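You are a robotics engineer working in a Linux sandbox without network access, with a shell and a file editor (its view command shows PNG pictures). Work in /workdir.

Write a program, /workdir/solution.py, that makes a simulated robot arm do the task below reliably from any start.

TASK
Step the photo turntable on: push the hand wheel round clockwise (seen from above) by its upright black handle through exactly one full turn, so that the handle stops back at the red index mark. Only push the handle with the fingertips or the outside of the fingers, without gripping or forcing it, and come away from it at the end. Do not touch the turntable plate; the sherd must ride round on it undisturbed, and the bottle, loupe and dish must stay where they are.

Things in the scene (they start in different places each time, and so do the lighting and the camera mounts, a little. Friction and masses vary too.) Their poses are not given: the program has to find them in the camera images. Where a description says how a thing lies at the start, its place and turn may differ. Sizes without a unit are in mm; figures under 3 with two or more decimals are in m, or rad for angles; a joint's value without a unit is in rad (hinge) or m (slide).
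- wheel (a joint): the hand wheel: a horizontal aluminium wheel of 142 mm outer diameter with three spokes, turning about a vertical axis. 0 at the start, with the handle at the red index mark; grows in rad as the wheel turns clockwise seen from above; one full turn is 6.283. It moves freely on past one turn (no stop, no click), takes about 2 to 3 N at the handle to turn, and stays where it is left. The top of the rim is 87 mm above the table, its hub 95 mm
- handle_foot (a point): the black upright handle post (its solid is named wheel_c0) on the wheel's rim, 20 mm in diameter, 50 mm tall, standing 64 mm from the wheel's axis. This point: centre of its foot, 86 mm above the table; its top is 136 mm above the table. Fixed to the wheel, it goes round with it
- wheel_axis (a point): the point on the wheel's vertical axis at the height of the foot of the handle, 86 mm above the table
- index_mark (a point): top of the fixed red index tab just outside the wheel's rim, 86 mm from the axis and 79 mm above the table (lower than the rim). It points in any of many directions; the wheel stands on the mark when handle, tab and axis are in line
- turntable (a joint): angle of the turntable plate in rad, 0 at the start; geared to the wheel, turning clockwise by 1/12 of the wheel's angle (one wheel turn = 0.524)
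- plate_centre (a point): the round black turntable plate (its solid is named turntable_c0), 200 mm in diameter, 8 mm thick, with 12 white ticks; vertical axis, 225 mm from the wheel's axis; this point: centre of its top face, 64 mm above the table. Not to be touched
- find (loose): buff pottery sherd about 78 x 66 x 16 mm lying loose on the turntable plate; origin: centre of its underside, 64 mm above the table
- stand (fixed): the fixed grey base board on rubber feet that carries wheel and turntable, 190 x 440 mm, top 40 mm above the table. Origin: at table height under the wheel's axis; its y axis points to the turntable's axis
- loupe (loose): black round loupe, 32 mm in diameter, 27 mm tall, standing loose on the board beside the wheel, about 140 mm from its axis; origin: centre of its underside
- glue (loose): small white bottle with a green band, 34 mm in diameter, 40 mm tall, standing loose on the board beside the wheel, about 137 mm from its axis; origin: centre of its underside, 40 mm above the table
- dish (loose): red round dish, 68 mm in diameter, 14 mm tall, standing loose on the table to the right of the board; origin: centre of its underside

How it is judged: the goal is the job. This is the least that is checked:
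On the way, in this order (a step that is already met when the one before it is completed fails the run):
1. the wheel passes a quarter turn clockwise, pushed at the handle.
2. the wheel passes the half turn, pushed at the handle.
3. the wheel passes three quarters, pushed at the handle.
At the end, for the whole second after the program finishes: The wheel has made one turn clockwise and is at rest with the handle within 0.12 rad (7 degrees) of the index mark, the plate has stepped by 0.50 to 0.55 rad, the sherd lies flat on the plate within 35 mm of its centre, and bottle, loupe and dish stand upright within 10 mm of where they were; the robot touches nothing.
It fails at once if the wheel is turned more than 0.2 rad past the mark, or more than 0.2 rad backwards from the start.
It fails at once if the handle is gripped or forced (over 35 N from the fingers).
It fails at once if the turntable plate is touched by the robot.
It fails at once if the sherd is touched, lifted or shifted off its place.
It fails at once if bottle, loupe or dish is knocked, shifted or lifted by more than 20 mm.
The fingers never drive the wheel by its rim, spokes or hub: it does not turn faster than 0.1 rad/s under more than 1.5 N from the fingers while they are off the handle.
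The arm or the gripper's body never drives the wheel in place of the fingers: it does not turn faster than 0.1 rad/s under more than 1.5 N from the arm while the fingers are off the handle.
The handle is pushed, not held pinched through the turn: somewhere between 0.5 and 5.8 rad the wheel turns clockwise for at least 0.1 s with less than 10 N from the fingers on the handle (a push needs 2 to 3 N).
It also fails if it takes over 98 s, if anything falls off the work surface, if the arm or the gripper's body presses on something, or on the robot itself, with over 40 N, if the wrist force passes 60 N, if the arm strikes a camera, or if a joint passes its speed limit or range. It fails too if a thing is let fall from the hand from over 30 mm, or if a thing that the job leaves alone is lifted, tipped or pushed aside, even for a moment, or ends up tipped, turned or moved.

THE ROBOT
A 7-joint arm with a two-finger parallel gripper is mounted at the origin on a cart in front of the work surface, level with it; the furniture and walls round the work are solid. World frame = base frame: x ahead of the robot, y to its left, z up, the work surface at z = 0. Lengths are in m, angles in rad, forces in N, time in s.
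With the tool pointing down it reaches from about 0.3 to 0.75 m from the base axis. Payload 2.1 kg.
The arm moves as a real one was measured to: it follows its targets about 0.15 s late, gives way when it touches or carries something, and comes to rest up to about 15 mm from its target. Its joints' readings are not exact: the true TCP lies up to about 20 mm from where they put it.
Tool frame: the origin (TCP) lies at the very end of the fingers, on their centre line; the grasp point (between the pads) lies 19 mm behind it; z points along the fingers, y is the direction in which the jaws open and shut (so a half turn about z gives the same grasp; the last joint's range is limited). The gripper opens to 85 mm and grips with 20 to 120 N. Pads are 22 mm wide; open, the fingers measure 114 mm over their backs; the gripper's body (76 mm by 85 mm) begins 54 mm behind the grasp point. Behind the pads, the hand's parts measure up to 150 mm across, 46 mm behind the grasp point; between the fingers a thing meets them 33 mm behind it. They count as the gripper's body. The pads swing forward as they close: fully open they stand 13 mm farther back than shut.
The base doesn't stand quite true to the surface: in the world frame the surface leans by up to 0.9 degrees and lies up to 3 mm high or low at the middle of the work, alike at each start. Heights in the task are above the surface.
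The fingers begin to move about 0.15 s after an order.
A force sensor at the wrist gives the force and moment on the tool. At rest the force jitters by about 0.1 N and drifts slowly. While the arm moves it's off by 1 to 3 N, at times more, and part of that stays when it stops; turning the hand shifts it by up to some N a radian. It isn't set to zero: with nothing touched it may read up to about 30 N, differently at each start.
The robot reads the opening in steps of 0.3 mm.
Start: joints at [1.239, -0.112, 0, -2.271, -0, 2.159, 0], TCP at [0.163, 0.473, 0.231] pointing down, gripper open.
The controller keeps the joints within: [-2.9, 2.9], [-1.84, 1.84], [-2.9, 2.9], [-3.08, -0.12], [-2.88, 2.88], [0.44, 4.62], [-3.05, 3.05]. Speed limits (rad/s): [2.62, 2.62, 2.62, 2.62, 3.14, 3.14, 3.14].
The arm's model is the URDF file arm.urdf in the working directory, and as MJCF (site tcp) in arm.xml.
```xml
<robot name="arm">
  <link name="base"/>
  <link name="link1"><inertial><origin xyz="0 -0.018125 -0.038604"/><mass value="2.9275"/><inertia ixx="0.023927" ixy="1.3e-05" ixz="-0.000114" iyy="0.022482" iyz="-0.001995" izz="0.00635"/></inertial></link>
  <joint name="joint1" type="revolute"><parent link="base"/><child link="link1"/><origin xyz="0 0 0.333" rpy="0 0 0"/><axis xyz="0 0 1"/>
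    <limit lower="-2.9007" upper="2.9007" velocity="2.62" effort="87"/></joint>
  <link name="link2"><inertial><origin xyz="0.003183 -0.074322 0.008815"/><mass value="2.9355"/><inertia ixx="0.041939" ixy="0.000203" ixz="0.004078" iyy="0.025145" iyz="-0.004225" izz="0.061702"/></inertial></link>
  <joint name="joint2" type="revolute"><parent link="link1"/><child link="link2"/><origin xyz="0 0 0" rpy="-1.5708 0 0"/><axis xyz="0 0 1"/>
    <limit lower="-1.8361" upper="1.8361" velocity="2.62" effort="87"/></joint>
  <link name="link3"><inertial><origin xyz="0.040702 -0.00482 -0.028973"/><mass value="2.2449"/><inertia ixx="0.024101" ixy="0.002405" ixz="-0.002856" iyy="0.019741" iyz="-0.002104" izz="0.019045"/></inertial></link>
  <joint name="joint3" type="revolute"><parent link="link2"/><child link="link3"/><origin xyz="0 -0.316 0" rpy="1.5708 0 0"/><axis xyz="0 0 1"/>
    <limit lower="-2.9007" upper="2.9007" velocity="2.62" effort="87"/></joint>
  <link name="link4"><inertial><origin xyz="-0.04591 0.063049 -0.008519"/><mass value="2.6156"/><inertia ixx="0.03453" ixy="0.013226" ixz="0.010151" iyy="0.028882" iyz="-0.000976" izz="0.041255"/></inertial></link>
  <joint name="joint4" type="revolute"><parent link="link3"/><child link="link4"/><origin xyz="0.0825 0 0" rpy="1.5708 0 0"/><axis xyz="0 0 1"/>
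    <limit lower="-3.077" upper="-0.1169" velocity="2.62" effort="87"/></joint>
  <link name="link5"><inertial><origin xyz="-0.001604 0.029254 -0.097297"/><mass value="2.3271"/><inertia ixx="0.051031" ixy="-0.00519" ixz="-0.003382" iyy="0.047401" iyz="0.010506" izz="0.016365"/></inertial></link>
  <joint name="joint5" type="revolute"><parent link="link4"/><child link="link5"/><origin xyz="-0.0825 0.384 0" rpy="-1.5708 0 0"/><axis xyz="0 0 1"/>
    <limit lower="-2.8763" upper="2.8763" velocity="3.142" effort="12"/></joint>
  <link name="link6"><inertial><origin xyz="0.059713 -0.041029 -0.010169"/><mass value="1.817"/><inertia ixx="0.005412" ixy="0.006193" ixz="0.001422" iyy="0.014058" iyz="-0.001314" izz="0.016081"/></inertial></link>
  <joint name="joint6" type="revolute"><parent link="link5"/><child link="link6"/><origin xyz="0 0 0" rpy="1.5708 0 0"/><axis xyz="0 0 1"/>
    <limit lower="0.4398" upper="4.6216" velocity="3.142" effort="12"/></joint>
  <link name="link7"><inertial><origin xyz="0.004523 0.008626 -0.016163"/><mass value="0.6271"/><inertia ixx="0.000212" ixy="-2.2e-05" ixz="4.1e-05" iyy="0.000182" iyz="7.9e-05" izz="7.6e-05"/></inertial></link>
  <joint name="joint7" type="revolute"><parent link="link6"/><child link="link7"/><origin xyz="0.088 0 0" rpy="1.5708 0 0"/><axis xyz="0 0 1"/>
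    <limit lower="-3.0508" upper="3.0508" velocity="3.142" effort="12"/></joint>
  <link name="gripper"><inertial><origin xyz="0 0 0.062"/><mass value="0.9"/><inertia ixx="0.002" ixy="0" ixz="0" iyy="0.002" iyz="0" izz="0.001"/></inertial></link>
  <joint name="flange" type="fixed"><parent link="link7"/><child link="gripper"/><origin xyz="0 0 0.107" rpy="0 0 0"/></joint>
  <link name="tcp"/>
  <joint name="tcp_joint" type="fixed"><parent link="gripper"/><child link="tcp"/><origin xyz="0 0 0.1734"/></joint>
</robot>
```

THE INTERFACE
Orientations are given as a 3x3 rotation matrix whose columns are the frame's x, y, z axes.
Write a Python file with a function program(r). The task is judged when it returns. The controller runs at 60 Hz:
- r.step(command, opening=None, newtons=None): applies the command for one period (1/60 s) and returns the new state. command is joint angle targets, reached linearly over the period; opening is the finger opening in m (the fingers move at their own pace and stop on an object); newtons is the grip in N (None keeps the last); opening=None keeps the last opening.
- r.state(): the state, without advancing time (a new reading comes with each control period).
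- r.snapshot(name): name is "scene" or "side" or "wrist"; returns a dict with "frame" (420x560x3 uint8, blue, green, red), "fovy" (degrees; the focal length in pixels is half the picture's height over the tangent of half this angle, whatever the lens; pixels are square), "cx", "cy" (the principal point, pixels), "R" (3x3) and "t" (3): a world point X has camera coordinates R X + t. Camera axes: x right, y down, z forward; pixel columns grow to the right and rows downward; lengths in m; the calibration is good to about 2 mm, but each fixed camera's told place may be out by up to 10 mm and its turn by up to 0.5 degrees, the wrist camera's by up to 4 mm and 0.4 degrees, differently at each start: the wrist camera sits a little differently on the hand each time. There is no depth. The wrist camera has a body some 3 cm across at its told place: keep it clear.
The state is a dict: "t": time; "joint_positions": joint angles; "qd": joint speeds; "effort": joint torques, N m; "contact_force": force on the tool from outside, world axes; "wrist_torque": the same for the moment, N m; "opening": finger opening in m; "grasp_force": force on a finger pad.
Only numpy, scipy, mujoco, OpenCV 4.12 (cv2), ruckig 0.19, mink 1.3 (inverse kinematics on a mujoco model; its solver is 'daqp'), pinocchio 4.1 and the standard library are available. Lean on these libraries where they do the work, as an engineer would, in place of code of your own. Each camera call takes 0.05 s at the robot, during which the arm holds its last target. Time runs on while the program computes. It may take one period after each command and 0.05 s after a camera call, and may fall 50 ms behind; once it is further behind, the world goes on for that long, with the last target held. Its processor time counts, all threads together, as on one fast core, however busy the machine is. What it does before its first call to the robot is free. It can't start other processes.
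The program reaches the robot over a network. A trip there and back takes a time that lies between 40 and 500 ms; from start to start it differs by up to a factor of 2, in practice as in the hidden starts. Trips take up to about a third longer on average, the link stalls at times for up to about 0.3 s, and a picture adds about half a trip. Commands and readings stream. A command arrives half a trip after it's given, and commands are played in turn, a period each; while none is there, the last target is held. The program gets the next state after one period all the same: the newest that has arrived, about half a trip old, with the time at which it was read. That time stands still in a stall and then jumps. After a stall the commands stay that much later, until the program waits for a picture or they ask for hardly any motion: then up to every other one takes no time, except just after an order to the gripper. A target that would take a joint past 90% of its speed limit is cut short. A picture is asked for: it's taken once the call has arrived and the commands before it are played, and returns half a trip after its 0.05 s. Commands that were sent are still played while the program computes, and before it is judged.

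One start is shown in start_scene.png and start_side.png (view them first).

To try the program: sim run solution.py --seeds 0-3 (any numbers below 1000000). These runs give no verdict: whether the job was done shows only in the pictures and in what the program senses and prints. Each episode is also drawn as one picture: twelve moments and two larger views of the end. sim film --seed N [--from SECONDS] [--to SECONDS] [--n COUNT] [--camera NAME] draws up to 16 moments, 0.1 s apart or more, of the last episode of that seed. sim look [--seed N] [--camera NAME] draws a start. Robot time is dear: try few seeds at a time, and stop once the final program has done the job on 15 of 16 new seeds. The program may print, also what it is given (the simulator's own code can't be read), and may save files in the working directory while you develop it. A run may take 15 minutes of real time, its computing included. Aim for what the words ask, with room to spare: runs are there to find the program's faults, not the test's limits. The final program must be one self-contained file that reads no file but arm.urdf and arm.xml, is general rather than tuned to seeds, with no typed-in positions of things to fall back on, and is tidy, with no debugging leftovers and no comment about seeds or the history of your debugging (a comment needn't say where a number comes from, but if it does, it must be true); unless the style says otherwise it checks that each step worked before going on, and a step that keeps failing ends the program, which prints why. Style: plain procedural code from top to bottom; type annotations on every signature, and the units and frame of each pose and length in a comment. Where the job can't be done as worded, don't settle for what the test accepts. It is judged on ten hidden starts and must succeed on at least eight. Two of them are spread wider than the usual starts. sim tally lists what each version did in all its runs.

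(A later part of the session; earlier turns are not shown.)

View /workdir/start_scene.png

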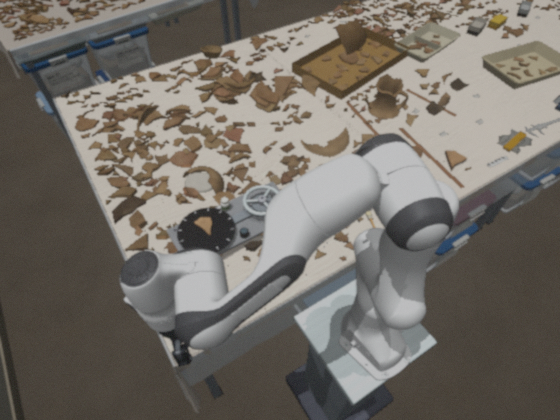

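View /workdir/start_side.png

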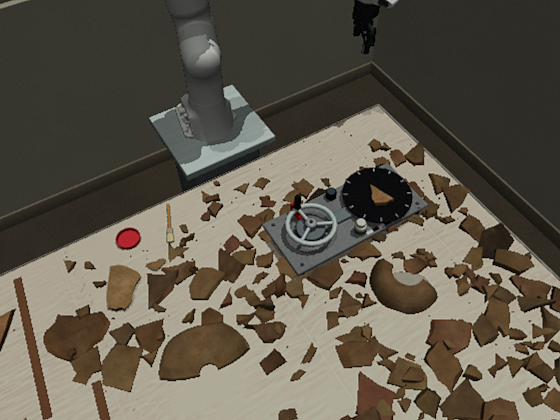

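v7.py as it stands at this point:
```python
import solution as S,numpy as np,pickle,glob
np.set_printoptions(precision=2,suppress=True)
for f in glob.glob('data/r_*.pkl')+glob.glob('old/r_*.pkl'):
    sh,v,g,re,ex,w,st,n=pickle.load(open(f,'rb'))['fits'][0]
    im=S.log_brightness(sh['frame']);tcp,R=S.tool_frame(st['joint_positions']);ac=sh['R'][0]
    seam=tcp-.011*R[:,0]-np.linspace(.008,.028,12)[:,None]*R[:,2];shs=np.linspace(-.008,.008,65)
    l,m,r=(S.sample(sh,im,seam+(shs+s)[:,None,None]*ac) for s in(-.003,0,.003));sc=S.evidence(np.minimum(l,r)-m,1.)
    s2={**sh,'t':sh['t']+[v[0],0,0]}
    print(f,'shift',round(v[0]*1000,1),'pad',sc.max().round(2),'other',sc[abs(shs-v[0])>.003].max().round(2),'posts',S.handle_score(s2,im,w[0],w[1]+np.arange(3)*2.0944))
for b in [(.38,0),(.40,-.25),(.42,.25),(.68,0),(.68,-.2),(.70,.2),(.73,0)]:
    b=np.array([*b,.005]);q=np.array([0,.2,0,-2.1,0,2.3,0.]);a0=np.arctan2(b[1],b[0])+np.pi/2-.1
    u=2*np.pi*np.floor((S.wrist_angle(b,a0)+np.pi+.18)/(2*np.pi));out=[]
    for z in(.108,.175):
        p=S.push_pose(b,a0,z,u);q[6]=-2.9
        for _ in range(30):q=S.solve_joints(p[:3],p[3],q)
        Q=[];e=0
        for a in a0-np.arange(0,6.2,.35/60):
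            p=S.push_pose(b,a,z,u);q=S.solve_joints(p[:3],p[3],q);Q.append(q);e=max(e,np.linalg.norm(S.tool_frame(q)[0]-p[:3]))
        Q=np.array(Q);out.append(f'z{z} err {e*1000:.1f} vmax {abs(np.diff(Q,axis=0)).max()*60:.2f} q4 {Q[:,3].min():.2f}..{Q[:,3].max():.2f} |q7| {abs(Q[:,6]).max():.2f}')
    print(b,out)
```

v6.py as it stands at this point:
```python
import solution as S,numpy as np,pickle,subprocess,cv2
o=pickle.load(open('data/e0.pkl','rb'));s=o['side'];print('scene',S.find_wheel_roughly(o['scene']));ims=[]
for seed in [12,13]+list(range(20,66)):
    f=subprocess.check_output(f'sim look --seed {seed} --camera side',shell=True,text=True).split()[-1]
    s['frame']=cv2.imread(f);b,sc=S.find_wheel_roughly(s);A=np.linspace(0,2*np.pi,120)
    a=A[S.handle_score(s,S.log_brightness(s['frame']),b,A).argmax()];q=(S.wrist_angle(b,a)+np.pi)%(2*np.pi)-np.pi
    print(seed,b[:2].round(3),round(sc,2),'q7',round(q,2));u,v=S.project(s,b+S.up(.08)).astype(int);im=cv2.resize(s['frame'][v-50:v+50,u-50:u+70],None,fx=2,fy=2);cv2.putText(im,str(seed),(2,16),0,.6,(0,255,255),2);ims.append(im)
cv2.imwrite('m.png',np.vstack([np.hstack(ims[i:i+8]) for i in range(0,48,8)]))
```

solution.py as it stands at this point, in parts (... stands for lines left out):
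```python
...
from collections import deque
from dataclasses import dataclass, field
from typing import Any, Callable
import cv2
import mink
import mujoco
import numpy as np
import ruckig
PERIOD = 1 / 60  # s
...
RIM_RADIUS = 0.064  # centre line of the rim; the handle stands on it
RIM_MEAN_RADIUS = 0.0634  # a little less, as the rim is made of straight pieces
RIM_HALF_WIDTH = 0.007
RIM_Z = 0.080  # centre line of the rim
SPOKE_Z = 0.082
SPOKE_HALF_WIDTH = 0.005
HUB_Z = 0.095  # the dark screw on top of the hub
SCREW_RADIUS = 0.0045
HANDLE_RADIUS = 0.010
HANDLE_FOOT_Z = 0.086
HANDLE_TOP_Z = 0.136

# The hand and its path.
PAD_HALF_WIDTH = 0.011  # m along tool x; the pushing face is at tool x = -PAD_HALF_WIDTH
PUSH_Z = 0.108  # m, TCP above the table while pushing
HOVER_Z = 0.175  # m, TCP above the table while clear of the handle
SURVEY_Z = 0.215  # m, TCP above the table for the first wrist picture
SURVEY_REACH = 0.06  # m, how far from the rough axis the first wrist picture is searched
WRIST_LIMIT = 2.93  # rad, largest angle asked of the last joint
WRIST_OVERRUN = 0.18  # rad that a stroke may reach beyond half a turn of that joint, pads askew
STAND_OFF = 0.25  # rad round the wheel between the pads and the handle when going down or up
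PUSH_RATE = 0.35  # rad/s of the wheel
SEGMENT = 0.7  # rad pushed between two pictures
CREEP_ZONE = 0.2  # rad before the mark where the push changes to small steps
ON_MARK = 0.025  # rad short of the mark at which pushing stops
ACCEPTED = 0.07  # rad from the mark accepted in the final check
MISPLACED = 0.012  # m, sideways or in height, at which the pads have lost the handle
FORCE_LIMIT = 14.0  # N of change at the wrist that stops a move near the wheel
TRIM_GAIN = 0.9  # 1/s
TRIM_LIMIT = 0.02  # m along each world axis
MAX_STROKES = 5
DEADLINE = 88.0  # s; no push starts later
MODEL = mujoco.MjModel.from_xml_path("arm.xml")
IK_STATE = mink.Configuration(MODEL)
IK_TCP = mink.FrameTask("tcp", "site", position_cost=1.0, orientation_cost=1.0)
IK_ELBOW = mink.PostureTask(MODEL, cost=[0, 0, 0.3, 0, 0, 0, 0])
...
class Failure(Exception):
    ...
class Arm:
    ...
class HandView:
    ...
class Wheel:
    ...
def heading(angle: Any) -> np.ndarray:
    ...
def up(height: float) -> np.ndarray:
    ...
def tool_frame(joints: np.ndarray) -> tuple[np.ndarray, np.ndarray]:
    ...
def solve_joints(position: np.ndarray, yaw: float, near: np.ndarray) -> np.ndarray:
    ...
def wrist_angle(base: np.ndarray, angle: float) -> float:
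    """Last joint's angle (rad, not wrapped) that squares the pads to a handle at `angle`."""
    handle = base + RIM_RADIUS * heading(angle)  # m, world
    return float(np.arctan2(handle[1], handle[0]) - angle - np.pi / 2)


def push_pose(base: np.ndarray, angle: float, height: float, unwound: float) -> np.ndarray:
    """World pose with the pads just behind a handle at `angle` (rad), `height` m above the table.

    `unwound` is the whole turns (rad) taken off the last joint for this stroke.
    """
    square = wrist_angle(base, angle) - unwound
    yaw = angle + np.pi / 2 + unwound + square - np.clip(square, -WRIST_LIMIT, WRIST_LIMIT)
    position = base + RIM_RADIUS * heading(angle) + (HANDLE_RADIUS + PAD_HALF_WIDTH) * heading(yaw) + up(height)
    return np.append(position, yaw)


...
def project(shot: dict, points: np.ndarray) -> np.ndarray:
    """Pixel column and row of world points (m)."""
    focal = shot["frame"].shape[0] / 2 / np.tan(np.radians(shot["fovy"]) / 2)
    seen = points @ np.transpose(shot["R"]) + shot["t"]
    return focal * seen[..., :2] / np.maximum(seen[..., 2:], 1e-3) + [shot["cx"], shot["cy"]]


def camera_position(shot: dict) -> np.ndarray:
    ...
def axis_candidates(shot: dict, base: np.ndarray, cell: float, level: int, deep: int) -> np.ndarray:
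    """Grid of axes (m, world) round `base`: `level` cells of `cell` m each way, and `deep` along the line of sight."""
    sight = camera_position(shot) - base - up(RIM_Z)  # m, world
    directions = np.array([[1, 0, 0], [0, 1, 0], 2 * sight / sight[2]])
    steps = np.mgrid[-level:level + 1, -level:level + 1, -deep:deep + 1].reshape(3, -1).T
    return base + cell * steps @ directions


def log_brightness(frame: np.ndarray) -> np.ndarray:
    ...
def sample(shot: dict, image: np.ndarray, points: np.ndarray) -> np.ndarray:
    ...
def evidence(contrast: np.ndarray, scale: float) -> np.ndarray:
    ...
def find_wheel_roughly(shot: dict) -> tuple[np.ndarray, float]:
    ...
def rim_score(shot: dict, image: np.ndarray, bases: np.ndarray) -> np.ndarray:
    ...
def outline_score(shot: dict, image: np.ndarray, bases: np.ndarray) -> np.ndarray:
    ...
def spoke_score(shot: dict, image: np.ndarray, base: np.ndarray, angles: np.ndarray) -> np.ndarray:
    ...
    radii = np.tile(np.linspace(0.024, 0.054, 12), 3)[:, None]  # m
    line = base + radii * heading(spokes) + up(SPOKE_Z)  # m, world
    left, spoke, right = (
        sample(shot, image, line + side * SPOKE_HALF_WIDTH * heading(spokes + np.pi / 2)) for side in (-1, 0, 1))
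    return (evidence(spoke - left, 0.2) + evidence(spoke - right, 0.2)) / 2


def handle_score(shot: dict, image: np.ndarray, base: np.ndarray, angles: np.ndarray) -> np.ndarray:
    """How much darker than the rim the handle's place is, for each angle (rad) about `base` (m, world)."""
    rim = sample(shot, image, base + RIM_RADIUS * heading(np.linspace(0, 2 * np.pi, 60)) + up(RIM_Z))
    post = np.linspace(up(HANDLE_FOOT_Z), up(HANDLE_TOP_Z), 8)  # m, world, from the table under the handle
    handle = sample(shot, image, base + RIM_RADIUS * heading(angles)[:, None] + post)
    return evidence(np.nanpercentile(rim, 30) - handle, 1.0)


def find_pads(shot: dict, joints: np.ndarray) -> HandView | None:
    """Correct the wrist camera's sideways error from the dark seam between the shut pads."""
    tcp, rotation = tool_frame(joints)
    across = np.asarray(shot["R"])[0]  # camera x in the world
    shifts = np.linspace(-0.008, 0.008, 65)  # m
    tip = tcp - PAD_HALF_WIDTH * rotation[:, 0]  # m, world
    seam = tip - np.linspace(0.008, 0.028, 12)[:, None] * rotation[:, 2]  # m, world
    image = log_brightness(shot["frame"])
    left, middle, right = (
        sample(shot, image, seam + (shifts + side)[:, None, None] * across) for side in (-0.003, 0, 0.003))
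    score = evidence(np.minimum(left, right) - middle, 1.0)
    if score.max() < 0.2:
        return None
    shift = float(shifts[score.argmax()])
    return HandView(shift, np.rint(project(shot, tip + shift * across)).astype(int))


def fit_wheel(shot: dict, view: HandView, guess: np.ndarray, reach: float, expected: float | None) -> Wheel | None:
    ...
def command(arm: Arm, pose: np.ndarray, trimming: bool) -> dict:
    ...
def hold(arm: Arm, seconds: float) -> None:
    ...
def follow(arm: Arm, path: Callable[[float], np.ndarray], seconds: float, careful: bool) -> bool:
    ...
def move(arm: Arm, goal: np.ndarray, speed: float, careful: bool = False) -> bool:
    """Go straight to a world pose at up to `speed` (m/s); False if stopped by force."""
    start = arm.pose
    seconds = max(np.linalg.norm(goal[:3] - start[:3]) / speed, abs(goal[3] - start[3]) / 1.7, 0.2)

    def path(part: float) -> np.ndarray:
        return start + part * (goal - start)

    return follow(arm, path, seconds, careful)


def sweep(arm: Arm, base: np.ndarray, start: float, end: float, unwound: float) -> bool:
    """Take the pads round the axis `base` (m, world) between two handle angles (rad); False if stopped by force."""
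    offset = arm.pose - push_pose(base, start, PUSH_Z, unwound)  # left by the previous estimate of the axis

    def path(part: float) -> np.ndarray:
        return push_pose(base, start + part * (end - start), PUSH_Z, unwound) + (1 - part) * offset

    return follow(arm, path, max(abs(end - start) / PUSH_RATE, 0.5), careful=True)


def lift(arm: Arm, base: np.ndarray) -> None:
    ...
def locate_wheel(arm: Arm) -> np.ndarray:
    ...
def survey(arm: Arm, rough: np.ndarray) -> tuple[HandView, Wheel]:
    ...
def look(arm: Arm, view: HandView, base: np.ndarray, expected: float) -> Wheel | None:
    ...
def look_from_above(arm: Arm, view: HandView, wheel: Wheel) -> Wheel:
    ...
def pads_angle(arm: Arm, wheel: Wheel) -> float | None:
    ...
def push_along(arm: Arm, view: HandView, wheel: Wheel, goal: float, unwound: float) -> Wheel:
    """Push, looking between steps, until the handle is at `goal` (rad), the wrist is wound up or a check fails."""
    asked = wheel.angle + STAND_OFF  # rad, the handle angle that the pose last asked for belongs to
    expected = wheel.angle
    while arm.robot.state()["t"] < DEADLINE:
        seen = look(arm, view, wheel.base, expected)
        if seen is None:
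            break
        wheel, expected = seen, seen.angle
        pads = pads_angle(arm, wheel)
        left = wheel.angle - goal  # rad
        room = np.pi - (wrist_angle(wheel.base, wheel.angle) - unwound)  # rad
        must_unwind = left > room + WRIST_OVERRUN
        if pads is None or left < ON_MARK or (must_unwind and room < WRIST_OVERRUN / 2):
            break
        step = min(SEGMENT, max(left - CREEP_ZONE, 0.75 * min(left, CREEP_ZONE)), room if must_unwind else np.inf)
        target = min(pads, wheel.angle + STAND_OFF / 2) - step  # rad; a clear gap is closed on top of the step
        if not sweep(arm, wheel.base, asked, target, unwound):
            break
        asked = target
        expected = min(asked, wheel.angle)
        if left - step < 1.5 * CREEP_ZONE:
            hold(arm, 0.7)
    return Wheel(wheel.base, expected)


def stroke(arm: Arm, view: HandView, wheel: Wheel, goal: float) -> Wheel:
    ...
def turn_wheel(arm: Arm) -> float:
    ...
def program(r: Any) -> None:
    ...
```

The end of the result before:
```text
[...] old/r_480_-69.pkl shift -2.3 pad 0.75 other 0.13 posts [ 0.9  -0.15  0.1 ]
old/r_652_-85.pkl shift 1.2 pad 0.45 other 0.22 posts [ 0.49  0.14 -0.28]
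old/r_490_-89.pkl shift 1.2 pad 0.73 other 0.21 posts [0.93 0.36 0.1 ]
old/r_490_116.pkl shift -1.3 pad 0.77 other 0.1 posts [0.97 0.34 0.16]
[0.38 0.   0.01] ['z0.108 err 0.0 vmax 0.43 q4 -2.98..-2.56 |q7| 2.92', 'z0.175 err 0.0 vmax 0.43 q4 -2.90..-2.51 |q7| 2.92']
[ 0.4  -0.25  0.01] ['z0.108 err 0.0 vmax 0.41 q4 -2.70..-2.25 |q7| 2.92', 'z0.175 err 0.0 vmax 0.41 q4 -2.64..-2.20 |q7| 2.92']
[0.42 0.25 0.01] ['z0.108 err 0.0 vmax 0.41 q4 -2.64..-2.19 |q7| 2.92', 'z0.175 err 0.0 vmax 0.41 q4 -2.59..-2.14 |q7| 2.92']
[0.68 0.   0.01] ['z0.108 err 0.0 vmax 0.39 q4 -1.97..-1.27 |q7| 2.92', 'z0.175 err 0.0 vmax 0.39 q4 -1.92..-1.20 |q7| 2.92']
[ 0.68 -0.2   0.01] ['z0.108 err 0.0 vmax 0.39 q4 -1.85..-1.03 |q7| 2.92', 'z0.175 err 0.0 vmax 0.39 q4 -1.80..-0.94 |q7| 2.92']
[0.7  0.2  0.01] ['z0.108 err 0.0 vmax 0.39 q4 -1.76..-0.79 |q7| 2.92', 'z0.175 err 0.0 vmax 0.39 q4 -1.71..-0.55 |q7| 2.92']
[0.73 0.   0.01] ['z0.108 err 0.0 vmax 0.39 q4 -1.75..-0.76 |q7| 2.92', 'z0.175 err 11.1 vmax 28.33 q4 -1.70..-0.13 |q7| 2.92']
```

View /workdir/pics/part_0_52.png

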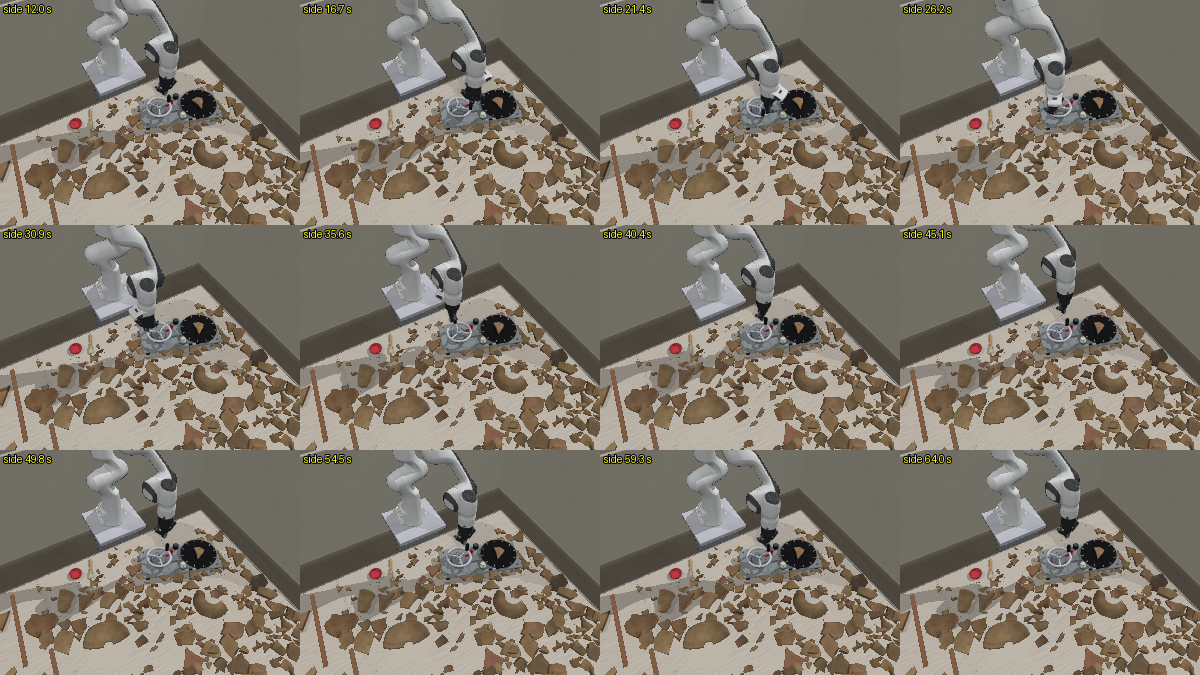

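```bash
cd /workdir; python -c "
import pickle,cv2,numpy as np,glob
ims=[pickle.load(open(f,'rb'))['fits'][0][0]['frame'] for f in ['old/r_652_-85.pkl','old/r_490_-89.pkl','data/r_630_12.pkl','data/r_502_78.pkl']]
cv2.imwrite('m.png',cv2.resize(np.vstack([np.hstack(ims[:2]),np.hstack(ims[2:])]),None,fx=1.4,fy=1.4))"
```

View /workdir/m.png

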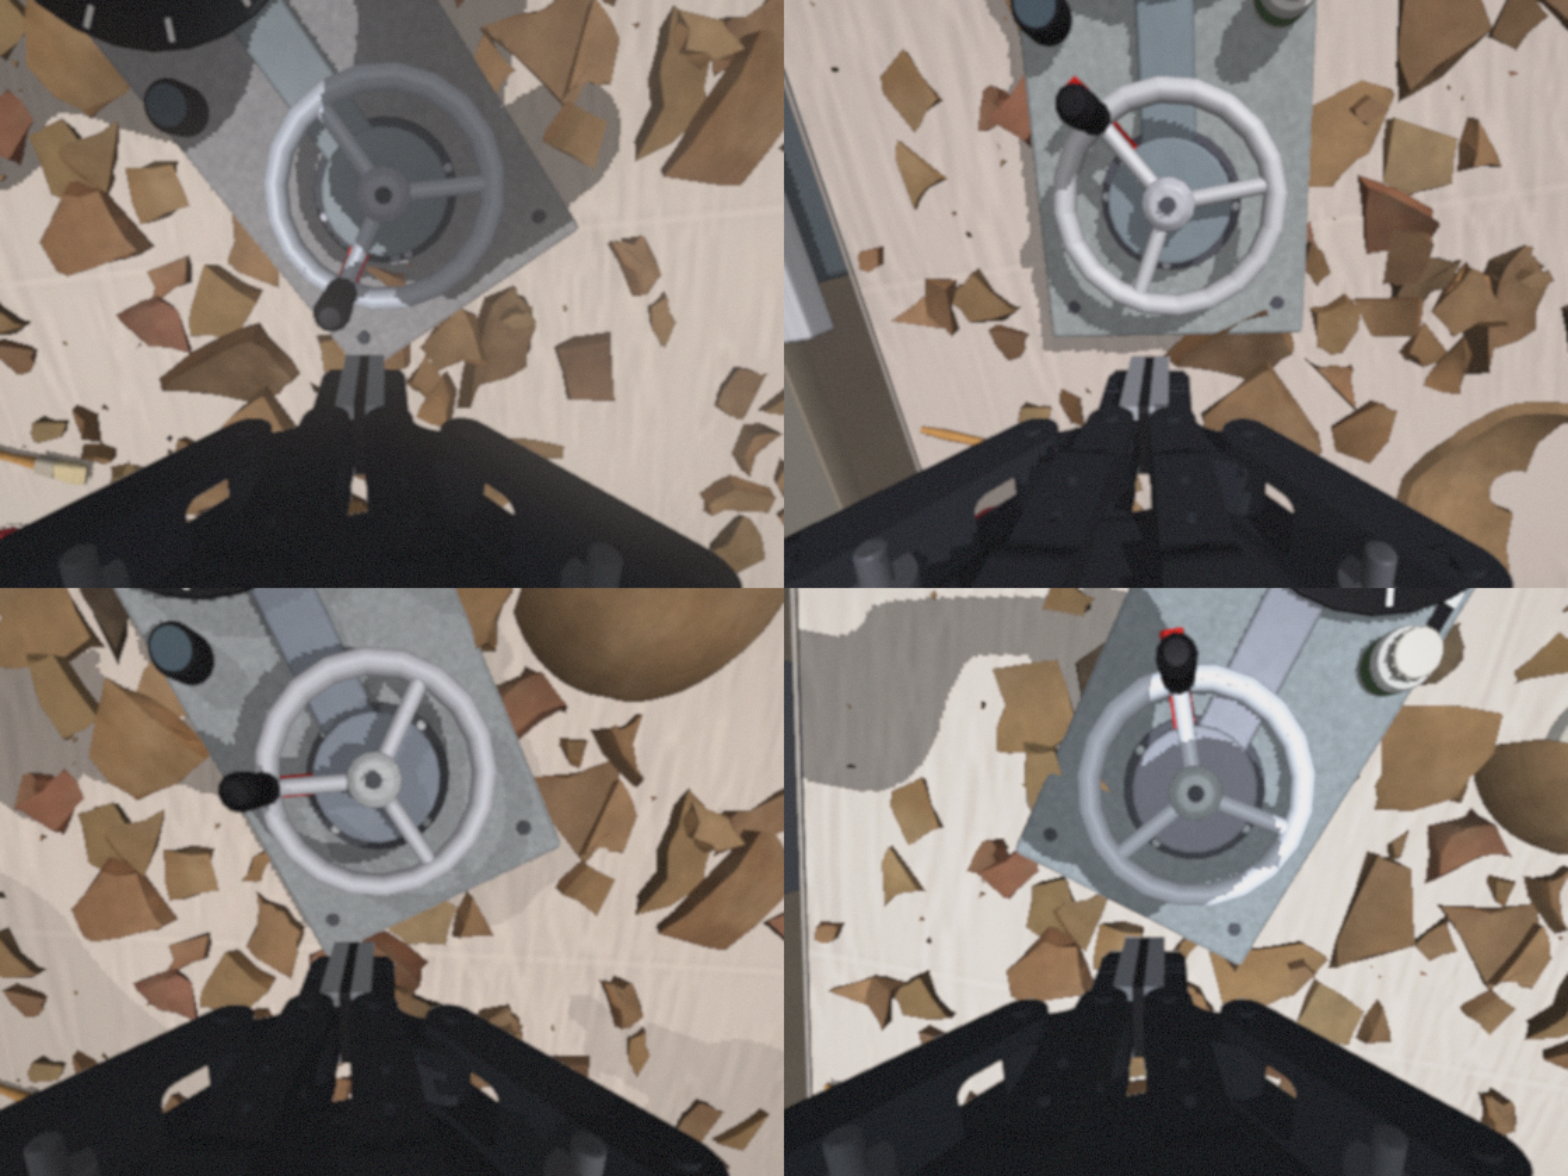

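```bash
cd /workdir; python - <<'E'
s=open('solution.py').read()
def rep(a,b):
    global s
    assert a in s,a
    s=s.replace(a,b)
a=s.index('def handle_score');b=s.index('def find_pads')
s=s[:a]+'''def handle_score(shot: dict, image: np.ndarray, base: np.ndarray, angles: np.ndarray) -> np.ndarray:
    """How much darker than the rim beside it the handle's foot is, for each angle (rad) about `base` (m, world)."""
    beside = angles[:, None] + [-0.7, -0.55, -0.4, 0.4, 0.55, 0.7]  # rad
    rim = sample(shot, image, base + RIM_RADIUS * heading(beside) + up(RIM_Z))
    post = np.linspace(up(HANDLE_FOOT_Z), up(HANDLE_FOOT_Z + 0.012), 5)  # m, world, from the table under the handle
    foot = sample(shot, image, base + RIM_RADIUS * heading(angles)[:, None] + post)
    return evidence(np.maximum(np.sort(rim, axis=1)[:, 1:2] - foot, 0), 0.5)


'''+s[b:]
rep('HANDLE_TOP_Z = 0.136\n','')
rep('if score.max() < 0.2:','if score.max() < 0.12:')
rep('''    square = wrist_angle(base, angle) - unwound
''','''    square = wrist_angle(base, angle) - unwound  # rad
''')
rep('''heading(yaw) + up(height)
    return np.append(position, yaw)''','''heading(yaw)  # m, world
    return np.append(position + up(height), yaw)''')
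rep('''+ shot["t"]
    return focal''','''+ shot["t"]  # m, camera frame
    return focal''')
rep('''    start = arm.pose
''','''    start = arm.pose  # world
''')
rep('''  # left by the previous estimate of the axis''','''  # world; left by the last estimate of the axis''')
rep('''squares the pads to a handle at `angle`."""''','''squares the pads to a handle at `angle` about `base` (m, world)."""''')
rep('''    `unwound` is the whole turns (rad) taken off the last joint for this stroke.
''','''    `base` is the axis at table height (m, world), and `unwound` the whole turns
    (rad) taken off the last joint for this stroke.
''')
rep('''    """Grid of axes (m, world) round `base`: `level` cells of `cell` m each way, and `deep` along the line of sight."""''','''    """Grid of axes (m, world) round `base`: `level` cells of `cell` m each way, `deep` double cells in height."""''')
rep('''    asked = wheel.angle + STAND_OFF  # rad, the handle angle that the pose last asked for belongs to
    expected = wheel.angle
''','''    asked = wheel.angle + STAND_OFF  # rad, where round the wheel the pads were last sent
    expected = wheel.angle  # rad, where the handle should be by now
''')
rep('''unwound)  # rad
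        must''','''unwound)  # rad until the wrist is wound up
        must''')
open('solution.py','w').write(s)
E
cat > v8.py <<'E'
import solution as S,numpy as np,pickle,glob
np.set_printoptions(precision=2,suppress=True)
for f in glob.glob('data/r_*.pkl')+glob.glob('old/r_*.pkl'):
    F=pickle.load(open(f,'rb'))['fits'];sh,v,g,re,ex,w,st,n=F[0];s2={**sh,'t':sh['t']+[v[0],0,0]};out=[]
    for h in(0,.2):
        s3={**sh,'frame':(sh['frame']*(1-h)+h*170).astype(np.uint8)};view=S.find_pads(s3,st['joint_positions']);w2=view and S.fit_wheel(s3,view,g,.06,None)
        out+=[S.handle_score(s2,S.log_brightness(s3['frame']),w[0],w[1]+np.arange(3)*2.0944),w2 and round(w2.angle-w[1],3)]
    worst=0;low=1
    for sh,v,g,re,ex,w,st,n in F[1:]:
        im=S.log_brightness(sh['frame']);c,r=v[1];im[r-4:,c-36:c+36]=np.nan;im[r+36:]=np.nan
        p=S.handle_score({**sh,'t':sh['t']+[v[0],0,0]},im,w[0],w[1]+np.arange(3)*2.0944);worst=max(worst,p[1:].max());low=min(low,p[0])
    print(f,*out,'all views: true>=',round(low,2),'false<=',round(worst,2))
E
python v8.py; awk 'length>120' solution.py
```

```text
data/r_472_68.pkl [1.   0.07 0.12] 0.0 [0.98 0.06 0.1 ] 0.0 all views: true>= 1.0 false<= 0.54
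data/r_502_78.pkl [1.   0.2  0.14] 0.0 [0.96 0.16 0.11] 0.0 all views: true>= 1.0 false<= 0.47
data/r_630_12.pkl [1.   0.01 0.03] 0.0 [0.99 0.01 0.02] 0.0 all views: true>= 1.0 false<= 0.62
data/r_468_14.pkl [1. 0. 0.] 0.0 [0.98 0.   0.  ] -0.005 all views: true>= 0.99 false<= 0.46
old/r_480_-69.pkl [1.   0.   0.01] 0.0 [0.95 0.   0.01] 0.005 all views: true>= 0.99 false<= 0.29
old/r_652_-85.pkl [0.95 0.07 0.  ] 0.0 [0.84 0.05 0.  ] 0.0 all views: true>= 0.93 false<= 0.35
old/r_490_-89.pkl [0.99 0.46 0.  ] 0.0 [0.95 0.39 0.  ] 0.0 all views: true>= 0.98 false<= 0.63
old/r_490_116.pkl [1.   0.04 0.03] 0.0 [0.96 0.04 0.03] 0.0 all views: true>= 1.0 false<= 0.5
```

```bash
cd /workdir; sim run solution.py --seeds 1000-1007
```

```text
seed 1000: ran (66.43 s, 0.7 s of it while the program computed)
  peaks (forces smoothed over 0.04 s; joint_speed as a share of its limit): {'wrist_N': 3.69, 'joint_speed': 0.54}
  printed:
    Done: the wheel turned 6.287 rad clockwise.
seed 1001: ran (66.1 s, 0.42 s of it while the program computed)
  peaks (forces smoothed over 0.04 s; joint_speed as a share of its limit): {'wrist_N': 3.97, 'joint_speed': 0.54}
  printed:
    Done: the wheel turned 6.262 rad clockwise.
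seed 1002: ran (64.79 s, 0.96 s of it while the program computed)
  peaks (forces smoothed over 0.04 s; joint_speed as a share of its limit): {'wrist_N': 3.93, 'joint_speed': 0.54}
  printed:
    Done: the wheel turned 6.258 rad clockwise.
seed 1003: ran (62.58 s, 0.6 s of it while the program computed)
  peaks (forces smoothed over 0.04 s; joint_speed as a share of its limit): {'wrist_N': 4.04, 'joint_speed': 0.54}
  printed:
    Done: the wheel turned 6.270 rad clockwise.
seed 1004: ran (64.67 s, 0.43 s of it while the program computed)
  peaks (forces smoothed over 0.04 s; joint_speed as a share of its limit): {'wrist_N': 4.27, 'joint_speed': 0.54}
  printed:
    Done: the wheel turned 6.281 rad clockwise.
seed 1005: ran (65.36 s, 0.44 s of it while the program computed)
  peaks (forces smoothed over 0.04 s; joint_speed as a share of its limit): {'wrist_N': 4.01, 'joint_speed': 0.54}
  printed:
    Done: the wheel turned 6.272 rad clockwise.
seed 1006: ran (65.49 s, 0.6 s of it while the program computed)
  peaks (forces smoothed over 0.04 s; joint_speed as a share of its limit): {'wrist_N': 3.61, 'joint_speed': 0.54}
  printed:
    Done: the wheel turned 6.273 rad clockwise.
seed 1007: ran (63.68 s, 0.45 s of it while the program computed)
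  peaks (forces smoothed over 0.04 s; joint_speed as a share of its limit): {'wrist_N': 4.1, 'joint_speed': 0.54}
  printed:
    Done: the wheel turned 6.235 rad clockwise.
seed 1000 drawn, picture: /workdir/pics/film_20_1000.png
seed 1001 drawn, picture: /workdir/pics/film_20_1001.png
seed 1002 drawn, picture: /workdir/pics/film_20_1002.png
seed 1003 drawn, picture: /workdir/pics/film_20_1003.png
seed 1004 drawn, picture: /workdir/pics/film_20_1004.png
seed 1005 drawn, picture: /workdir/pics/film_20_1005.png
seed 1006 drawn, picture: /workdir/pics/film_20_1006.png
seed 1007 drawn, picture: /workdir/pics/film_20_1007.png
8 run
```

```bash
cd /workdir; sim run solution.py --seeds 1008-1015; cat > v9.py <<'E'
import cv2,numpy as np,glob,subprocess
W=[];D=[]
for seed in range(1000,1016):
    f=cv2.imread(glob.glob(f'pics/film_*_{seed}.png')[0]);w=f[675:975,120:560].copy();cv2.putText(w,str(seed),(4,290),0,.7,(0,255,255),2);W.append(w)
    st=cv2.imread(subprocess.check_output(f'sim look --seed {seed} --camera side',shell=True,text=True).split()[-1])
    en=cv2.resize(f[675:1125,600:],(560,420),interpolation=cv2.INTER_AREA)
    p=np.hstack([st[125:295,90:470],en[125:295,90:470]]);p=cv2.resize(p,None,fx=1.3,fy=1.3);cv2.putText(p,str(seed),(4,20),0,.7,(0,255,255),2);D.append(p)
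cv2.imwrite('m.png',np.vstack([np.hstack(W[i:i+4]) for i in range(0,16,4)]))
cv2.imwrite('p.png',np.vstack([np.hstack(D[i:i+2]) for i in range(0,16,2)]))
E
python v9.py; sim tally solution.py
```

View /workdir/m.png

View /workdir/p.png

```text
seed 1008: ran (62.45 s, 0.67 s of it while the program computed)
  peaks (forces smoothed over 0.04 s; joint_speed as a share of its limit): {'wrist_N': 3.76, 'joint_speed': 0.54}
  printed:
    Done: the wheel turned 6.258 rad clockwise.
seed 1009: ran (63.17 s, 0.57 s of it while the program computed)
  peaks (forces smoothed over 0.04 s; joint_speed as a share of its limit): {'wrist_N': 4.21, 'joint_speed': 0.54}
  printed:
    Done: the wheel turned 6.251 rad clockwise.
seed 1010: ran (63.18 s, 0.62 s of it while the program computed)
  peaks (forces smoothed over 0.04 s; joint_speed as a share of its limit): {'wrist_N': 4.61, 'joint_speed': 0.54}
  printed:
    Done: the wheel turned 6.274 rad clockwise.
seed 1011: ran (62.78 s, 0.38 s of it while the program computed)
  peaks (forces smoothed over 0.04 s; joint_speed as a share of its limit): {'wrist_N': 4.06, 'joint_speed': 0.55}
  printed:
    Done: the wheel turned 6.257 rad clockwise.
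seed 1012: ran (66.96 s, 0.37 s of it while the program computed)
  peaks (forces smoothed over 0.04 s; joint_speed as a share of its limit): {'wrist_N': 3.95, 'joint_speed': 0.54}
  printed:
    Done: the wheel turned 6.287 rad clockwise.
seed 1013: ran (64.25 s, 0.46 s of it while the program computed)
  peaks (forces smoothed over 0.04 s; joint_speed as a share of its limit): {'wrist_N': 4.24, 'joint_speed': 0.54}
  printed:
    Done: the wheel turned 6.276 rad clockwise.
seed 1014: ran (61.99 s, 0.35 s of it while the program computed)
  peaks (forces smoothed over 0.04 s; joint_speed as a share of its limit): {'wrist_N': 4.06, 'joint_speed': 0.54}
  printed:
    Done: the wheel turned 6.271 rad clockwise.
seed 1015: ran (65.26 s, 0.5 s of it while the program computed)
  peaks (forces smoothed over 0.04 s; joint_speed as a share of its limit): {'wrist_N': 3.68, 'joint_speed': 0.54}
  printed:
    Done: the wheel turned 6.272 rad clockwise.
seed 1008 drawn, picture: /workdir/pics/film_28_1008.png
seed 1009 drawn, picture: /workdir/pics/film_28_1009.png
seed 1010 drawn, picture: /workdir/pics/film_28_1010.png
seed 1011 drawn, picture: /workdir/pics/film_28_1011.png
seed 1012 drawn, picture: /workdir/pics/film_28_1012.png
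seed 1013 drawn, picture: /workdir/pics/film_28_1013.png
seed 1014 drawn, picture: /workdir/pics/film_28_1014.png
seed 1015 drawn, picture: /workdir/pics/film_28_1015.png
8 run
version 1, e0.py: 1 runs, on seeds 3; peak wrist force 0 N, highest fall 0 mm, largest shift of a thing to be left alone 0 mm
version 2, e1.py: 2 runs, on seeds 3,7; peak wrist force 2 N, highest fall 0 mm, largest shift of a thing to be left alone 0 mm
version 3, dev.py: 1 runs, on seeds 3; peak wrist force 4 N, highest fall 0 mm, largest shift of a thing to be left alone 0 mm
version 4, dev.py: 4 runs, on seeds 8,10-11,14; peak wrist force 4 N, highest fall 0 mm, largest shift of a thing to be left alone 0 mm
version 5, dev.py: 4 runs, on seeds 12,25,44,52; peak wrist force 4 N, highest fall 0 mm, largest shift of a thing to be left alone 0 mm
version 6, solution.py as it stands: 16 runs, on seeds 1000-1015; peak wrist force 5 N, highest fall 0 mm, largest shift of a thing to be left alone 0 mm
```

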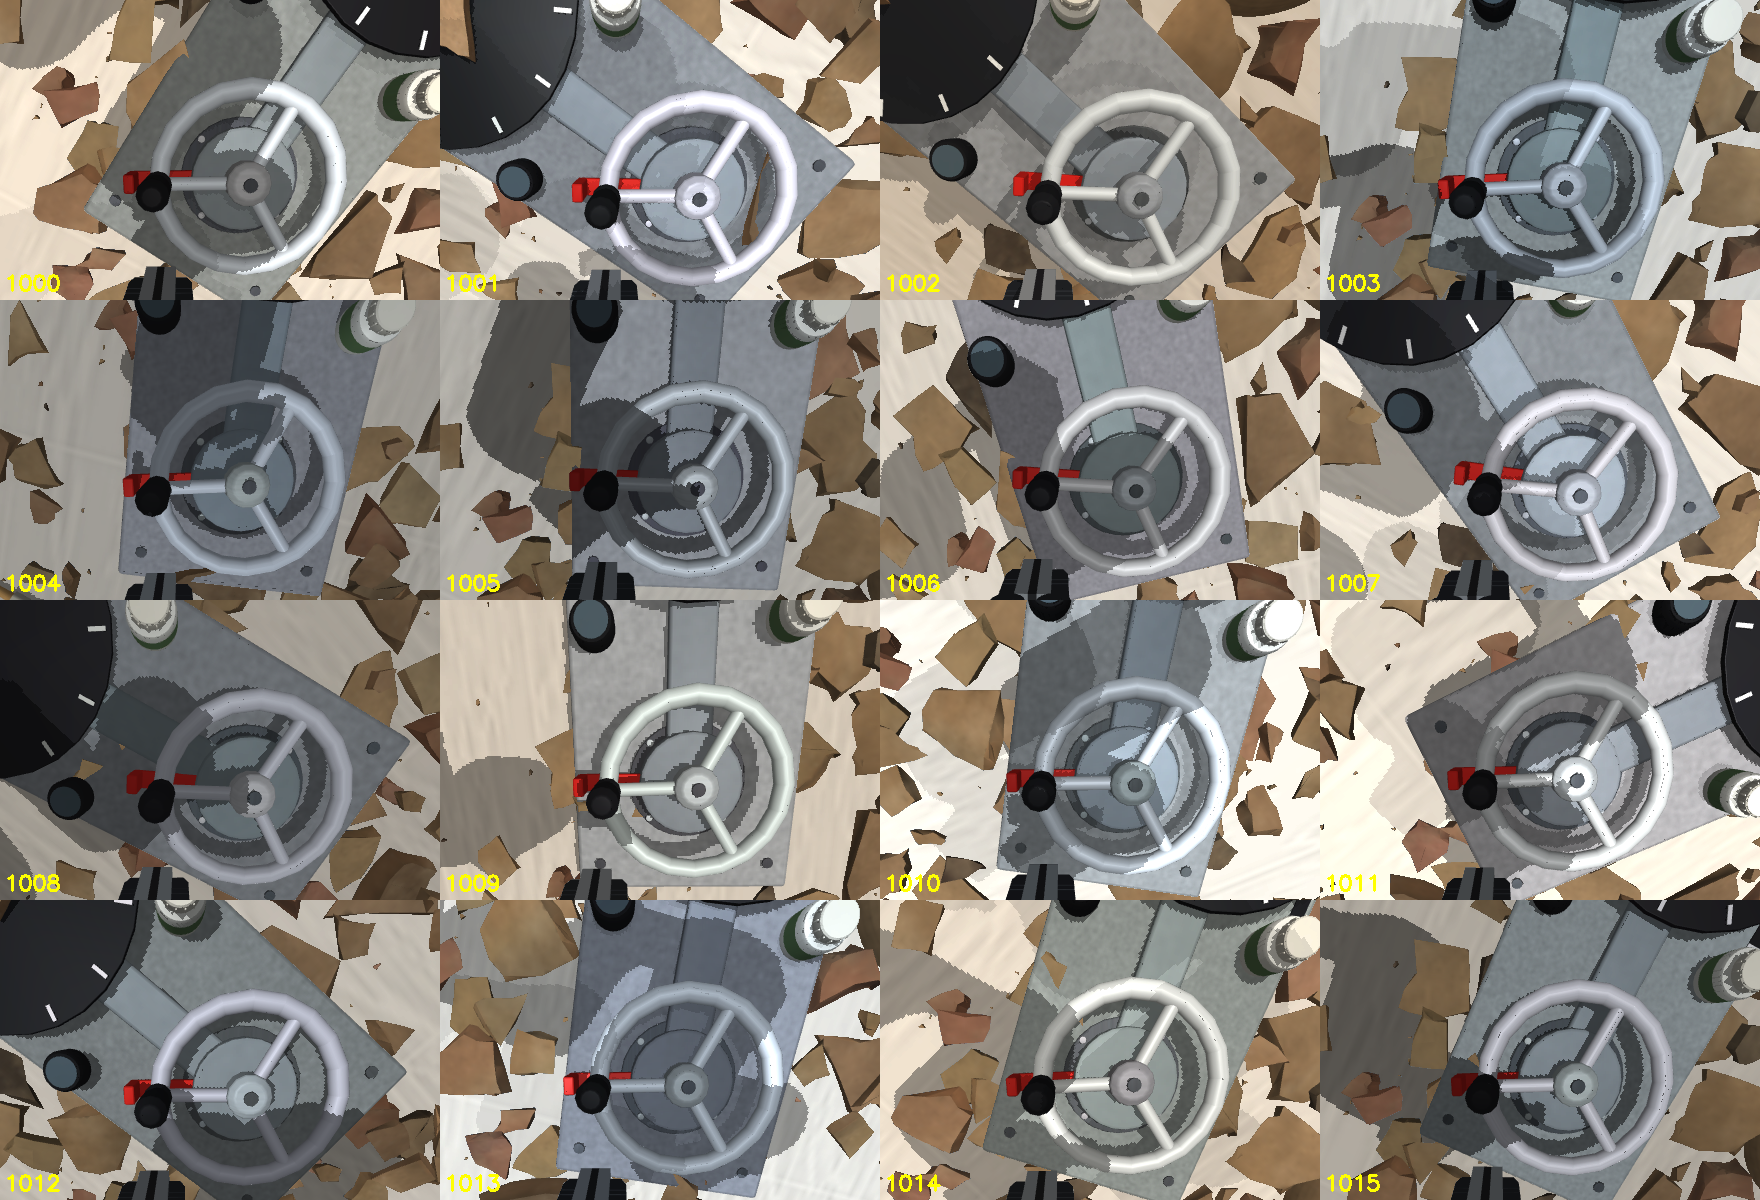

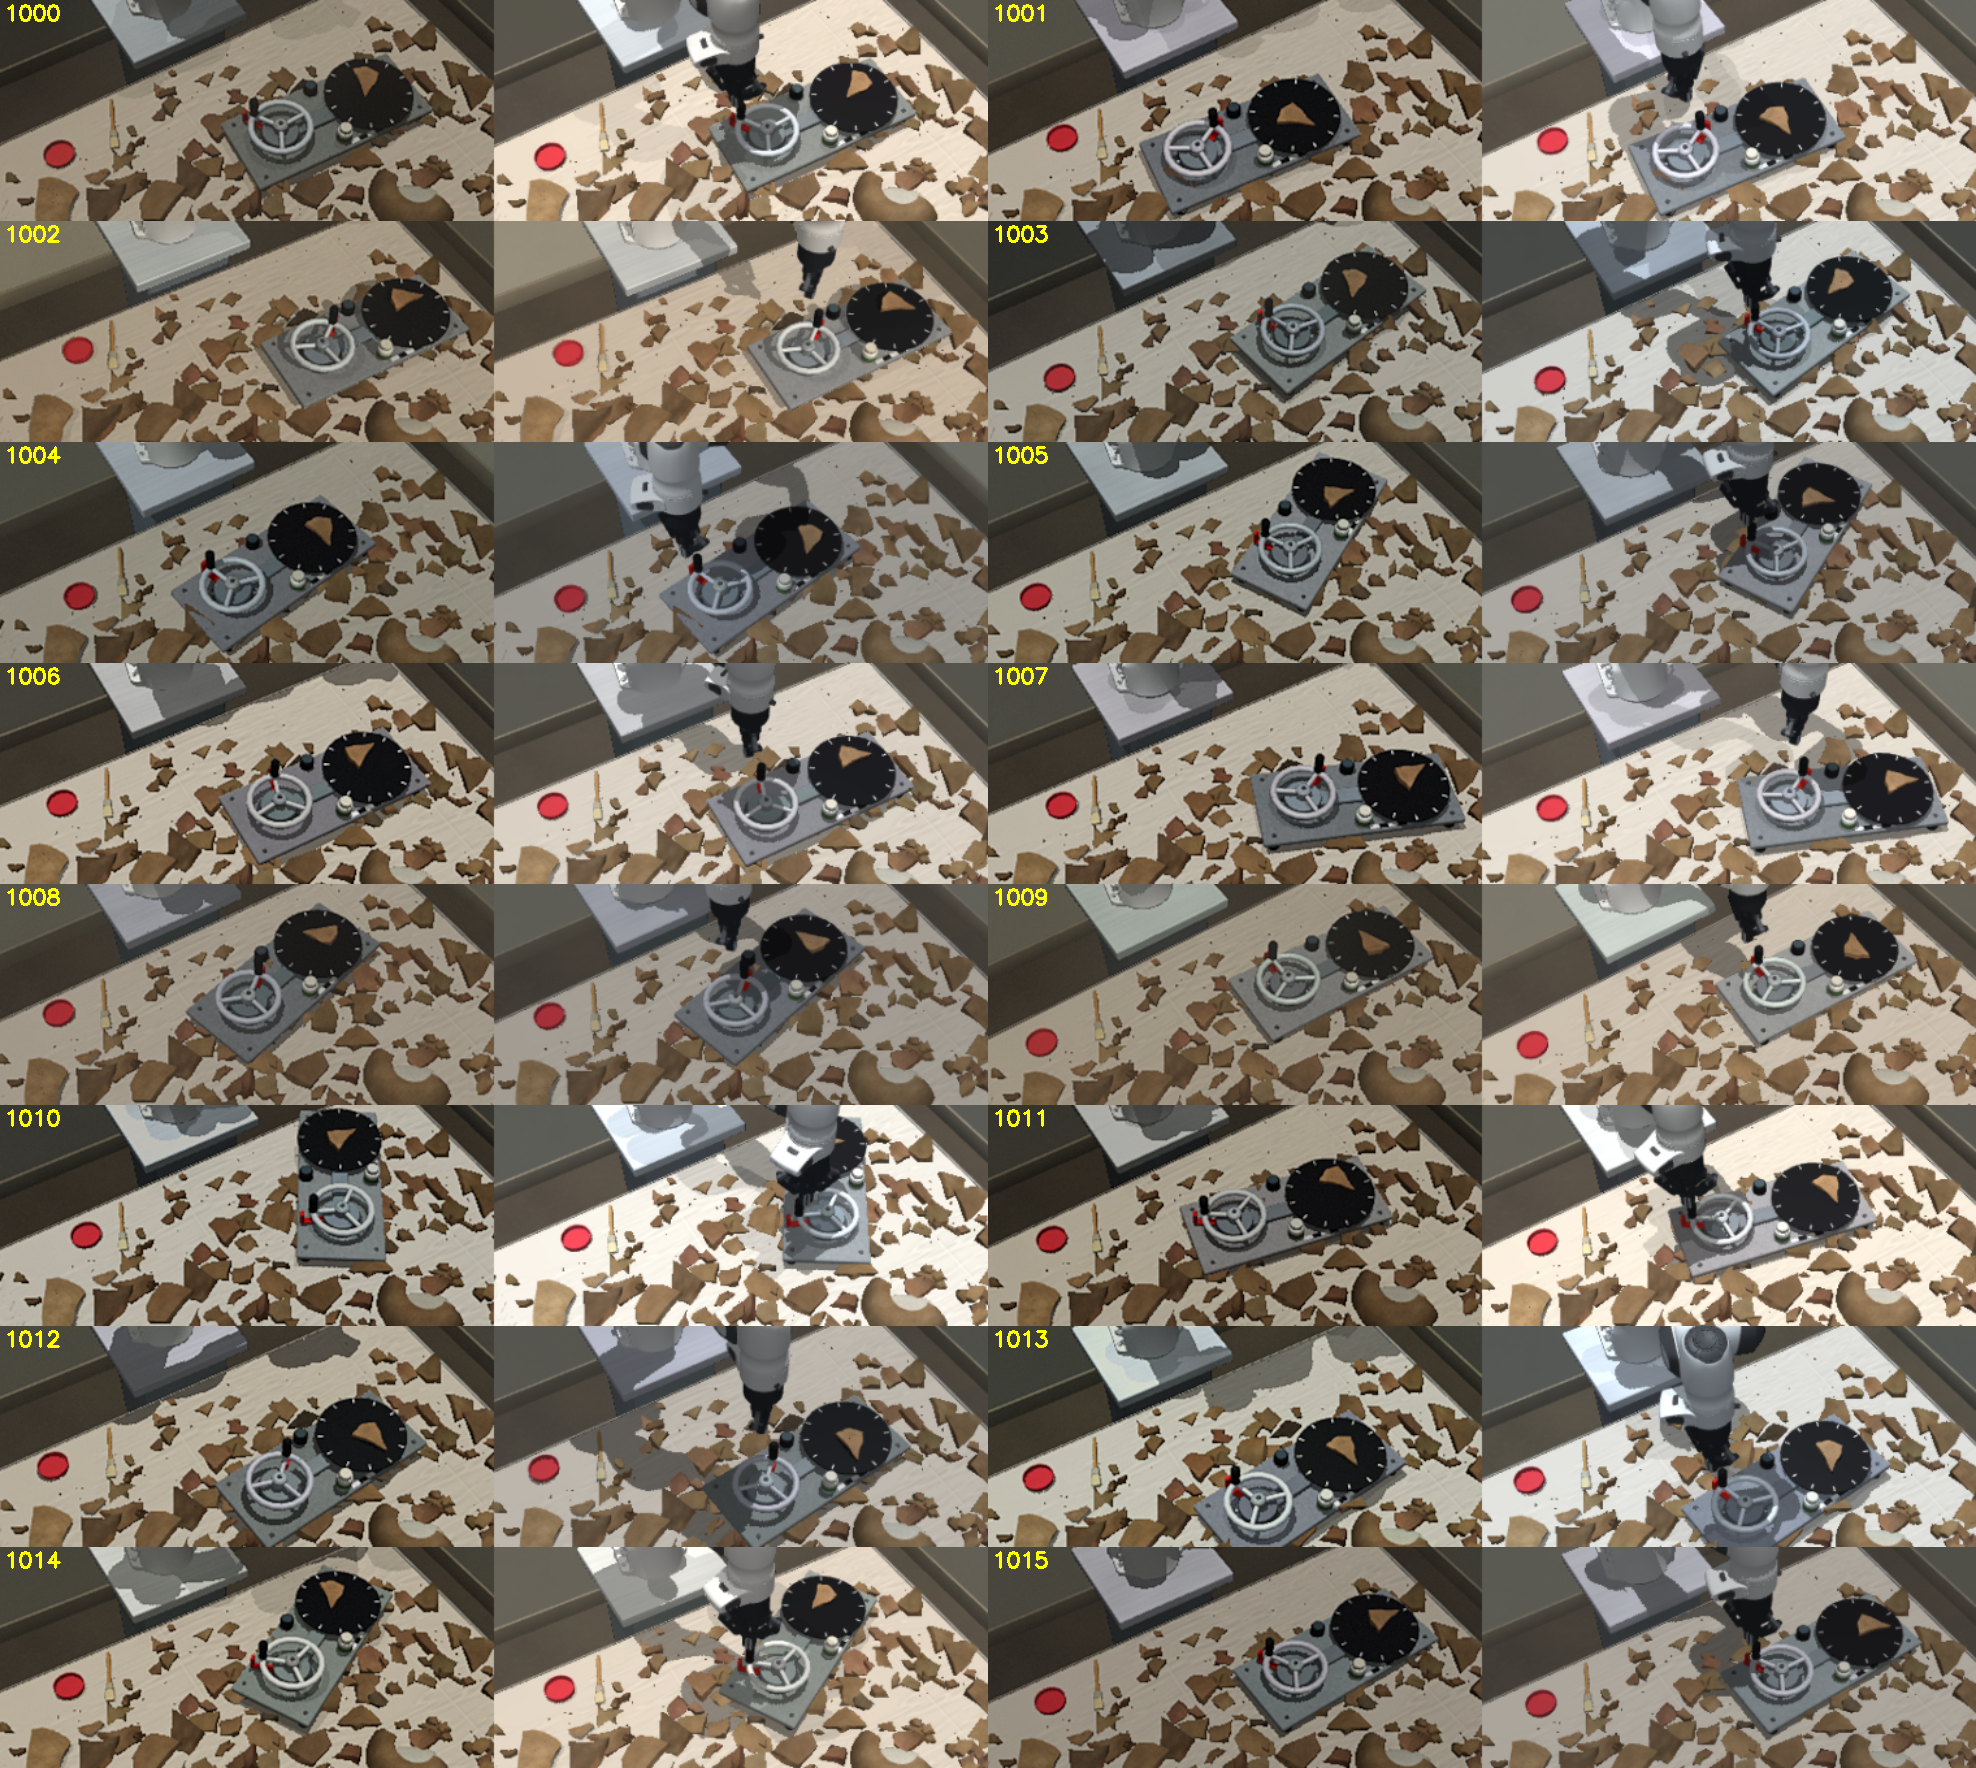

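```bash
cd /workdir; rm -rf data old __pycache__ e0.py e1.py lib0.py dev.py wrap.py plot.py v[1-9].py m.png m[01].png p.png p[01].png z[01].png; ls; sim tally solution.py | tail -1
```

```text
arm.urdf
arm.xml
pics
solution.py
start_scene.png
start_side.png
version 6, solution.py as it stands: 16 runs, on seeds 1000-1015; peak wrist force 5 N, highest fall 0 mm, largest shift of a thing to be left alone 0 mm
```

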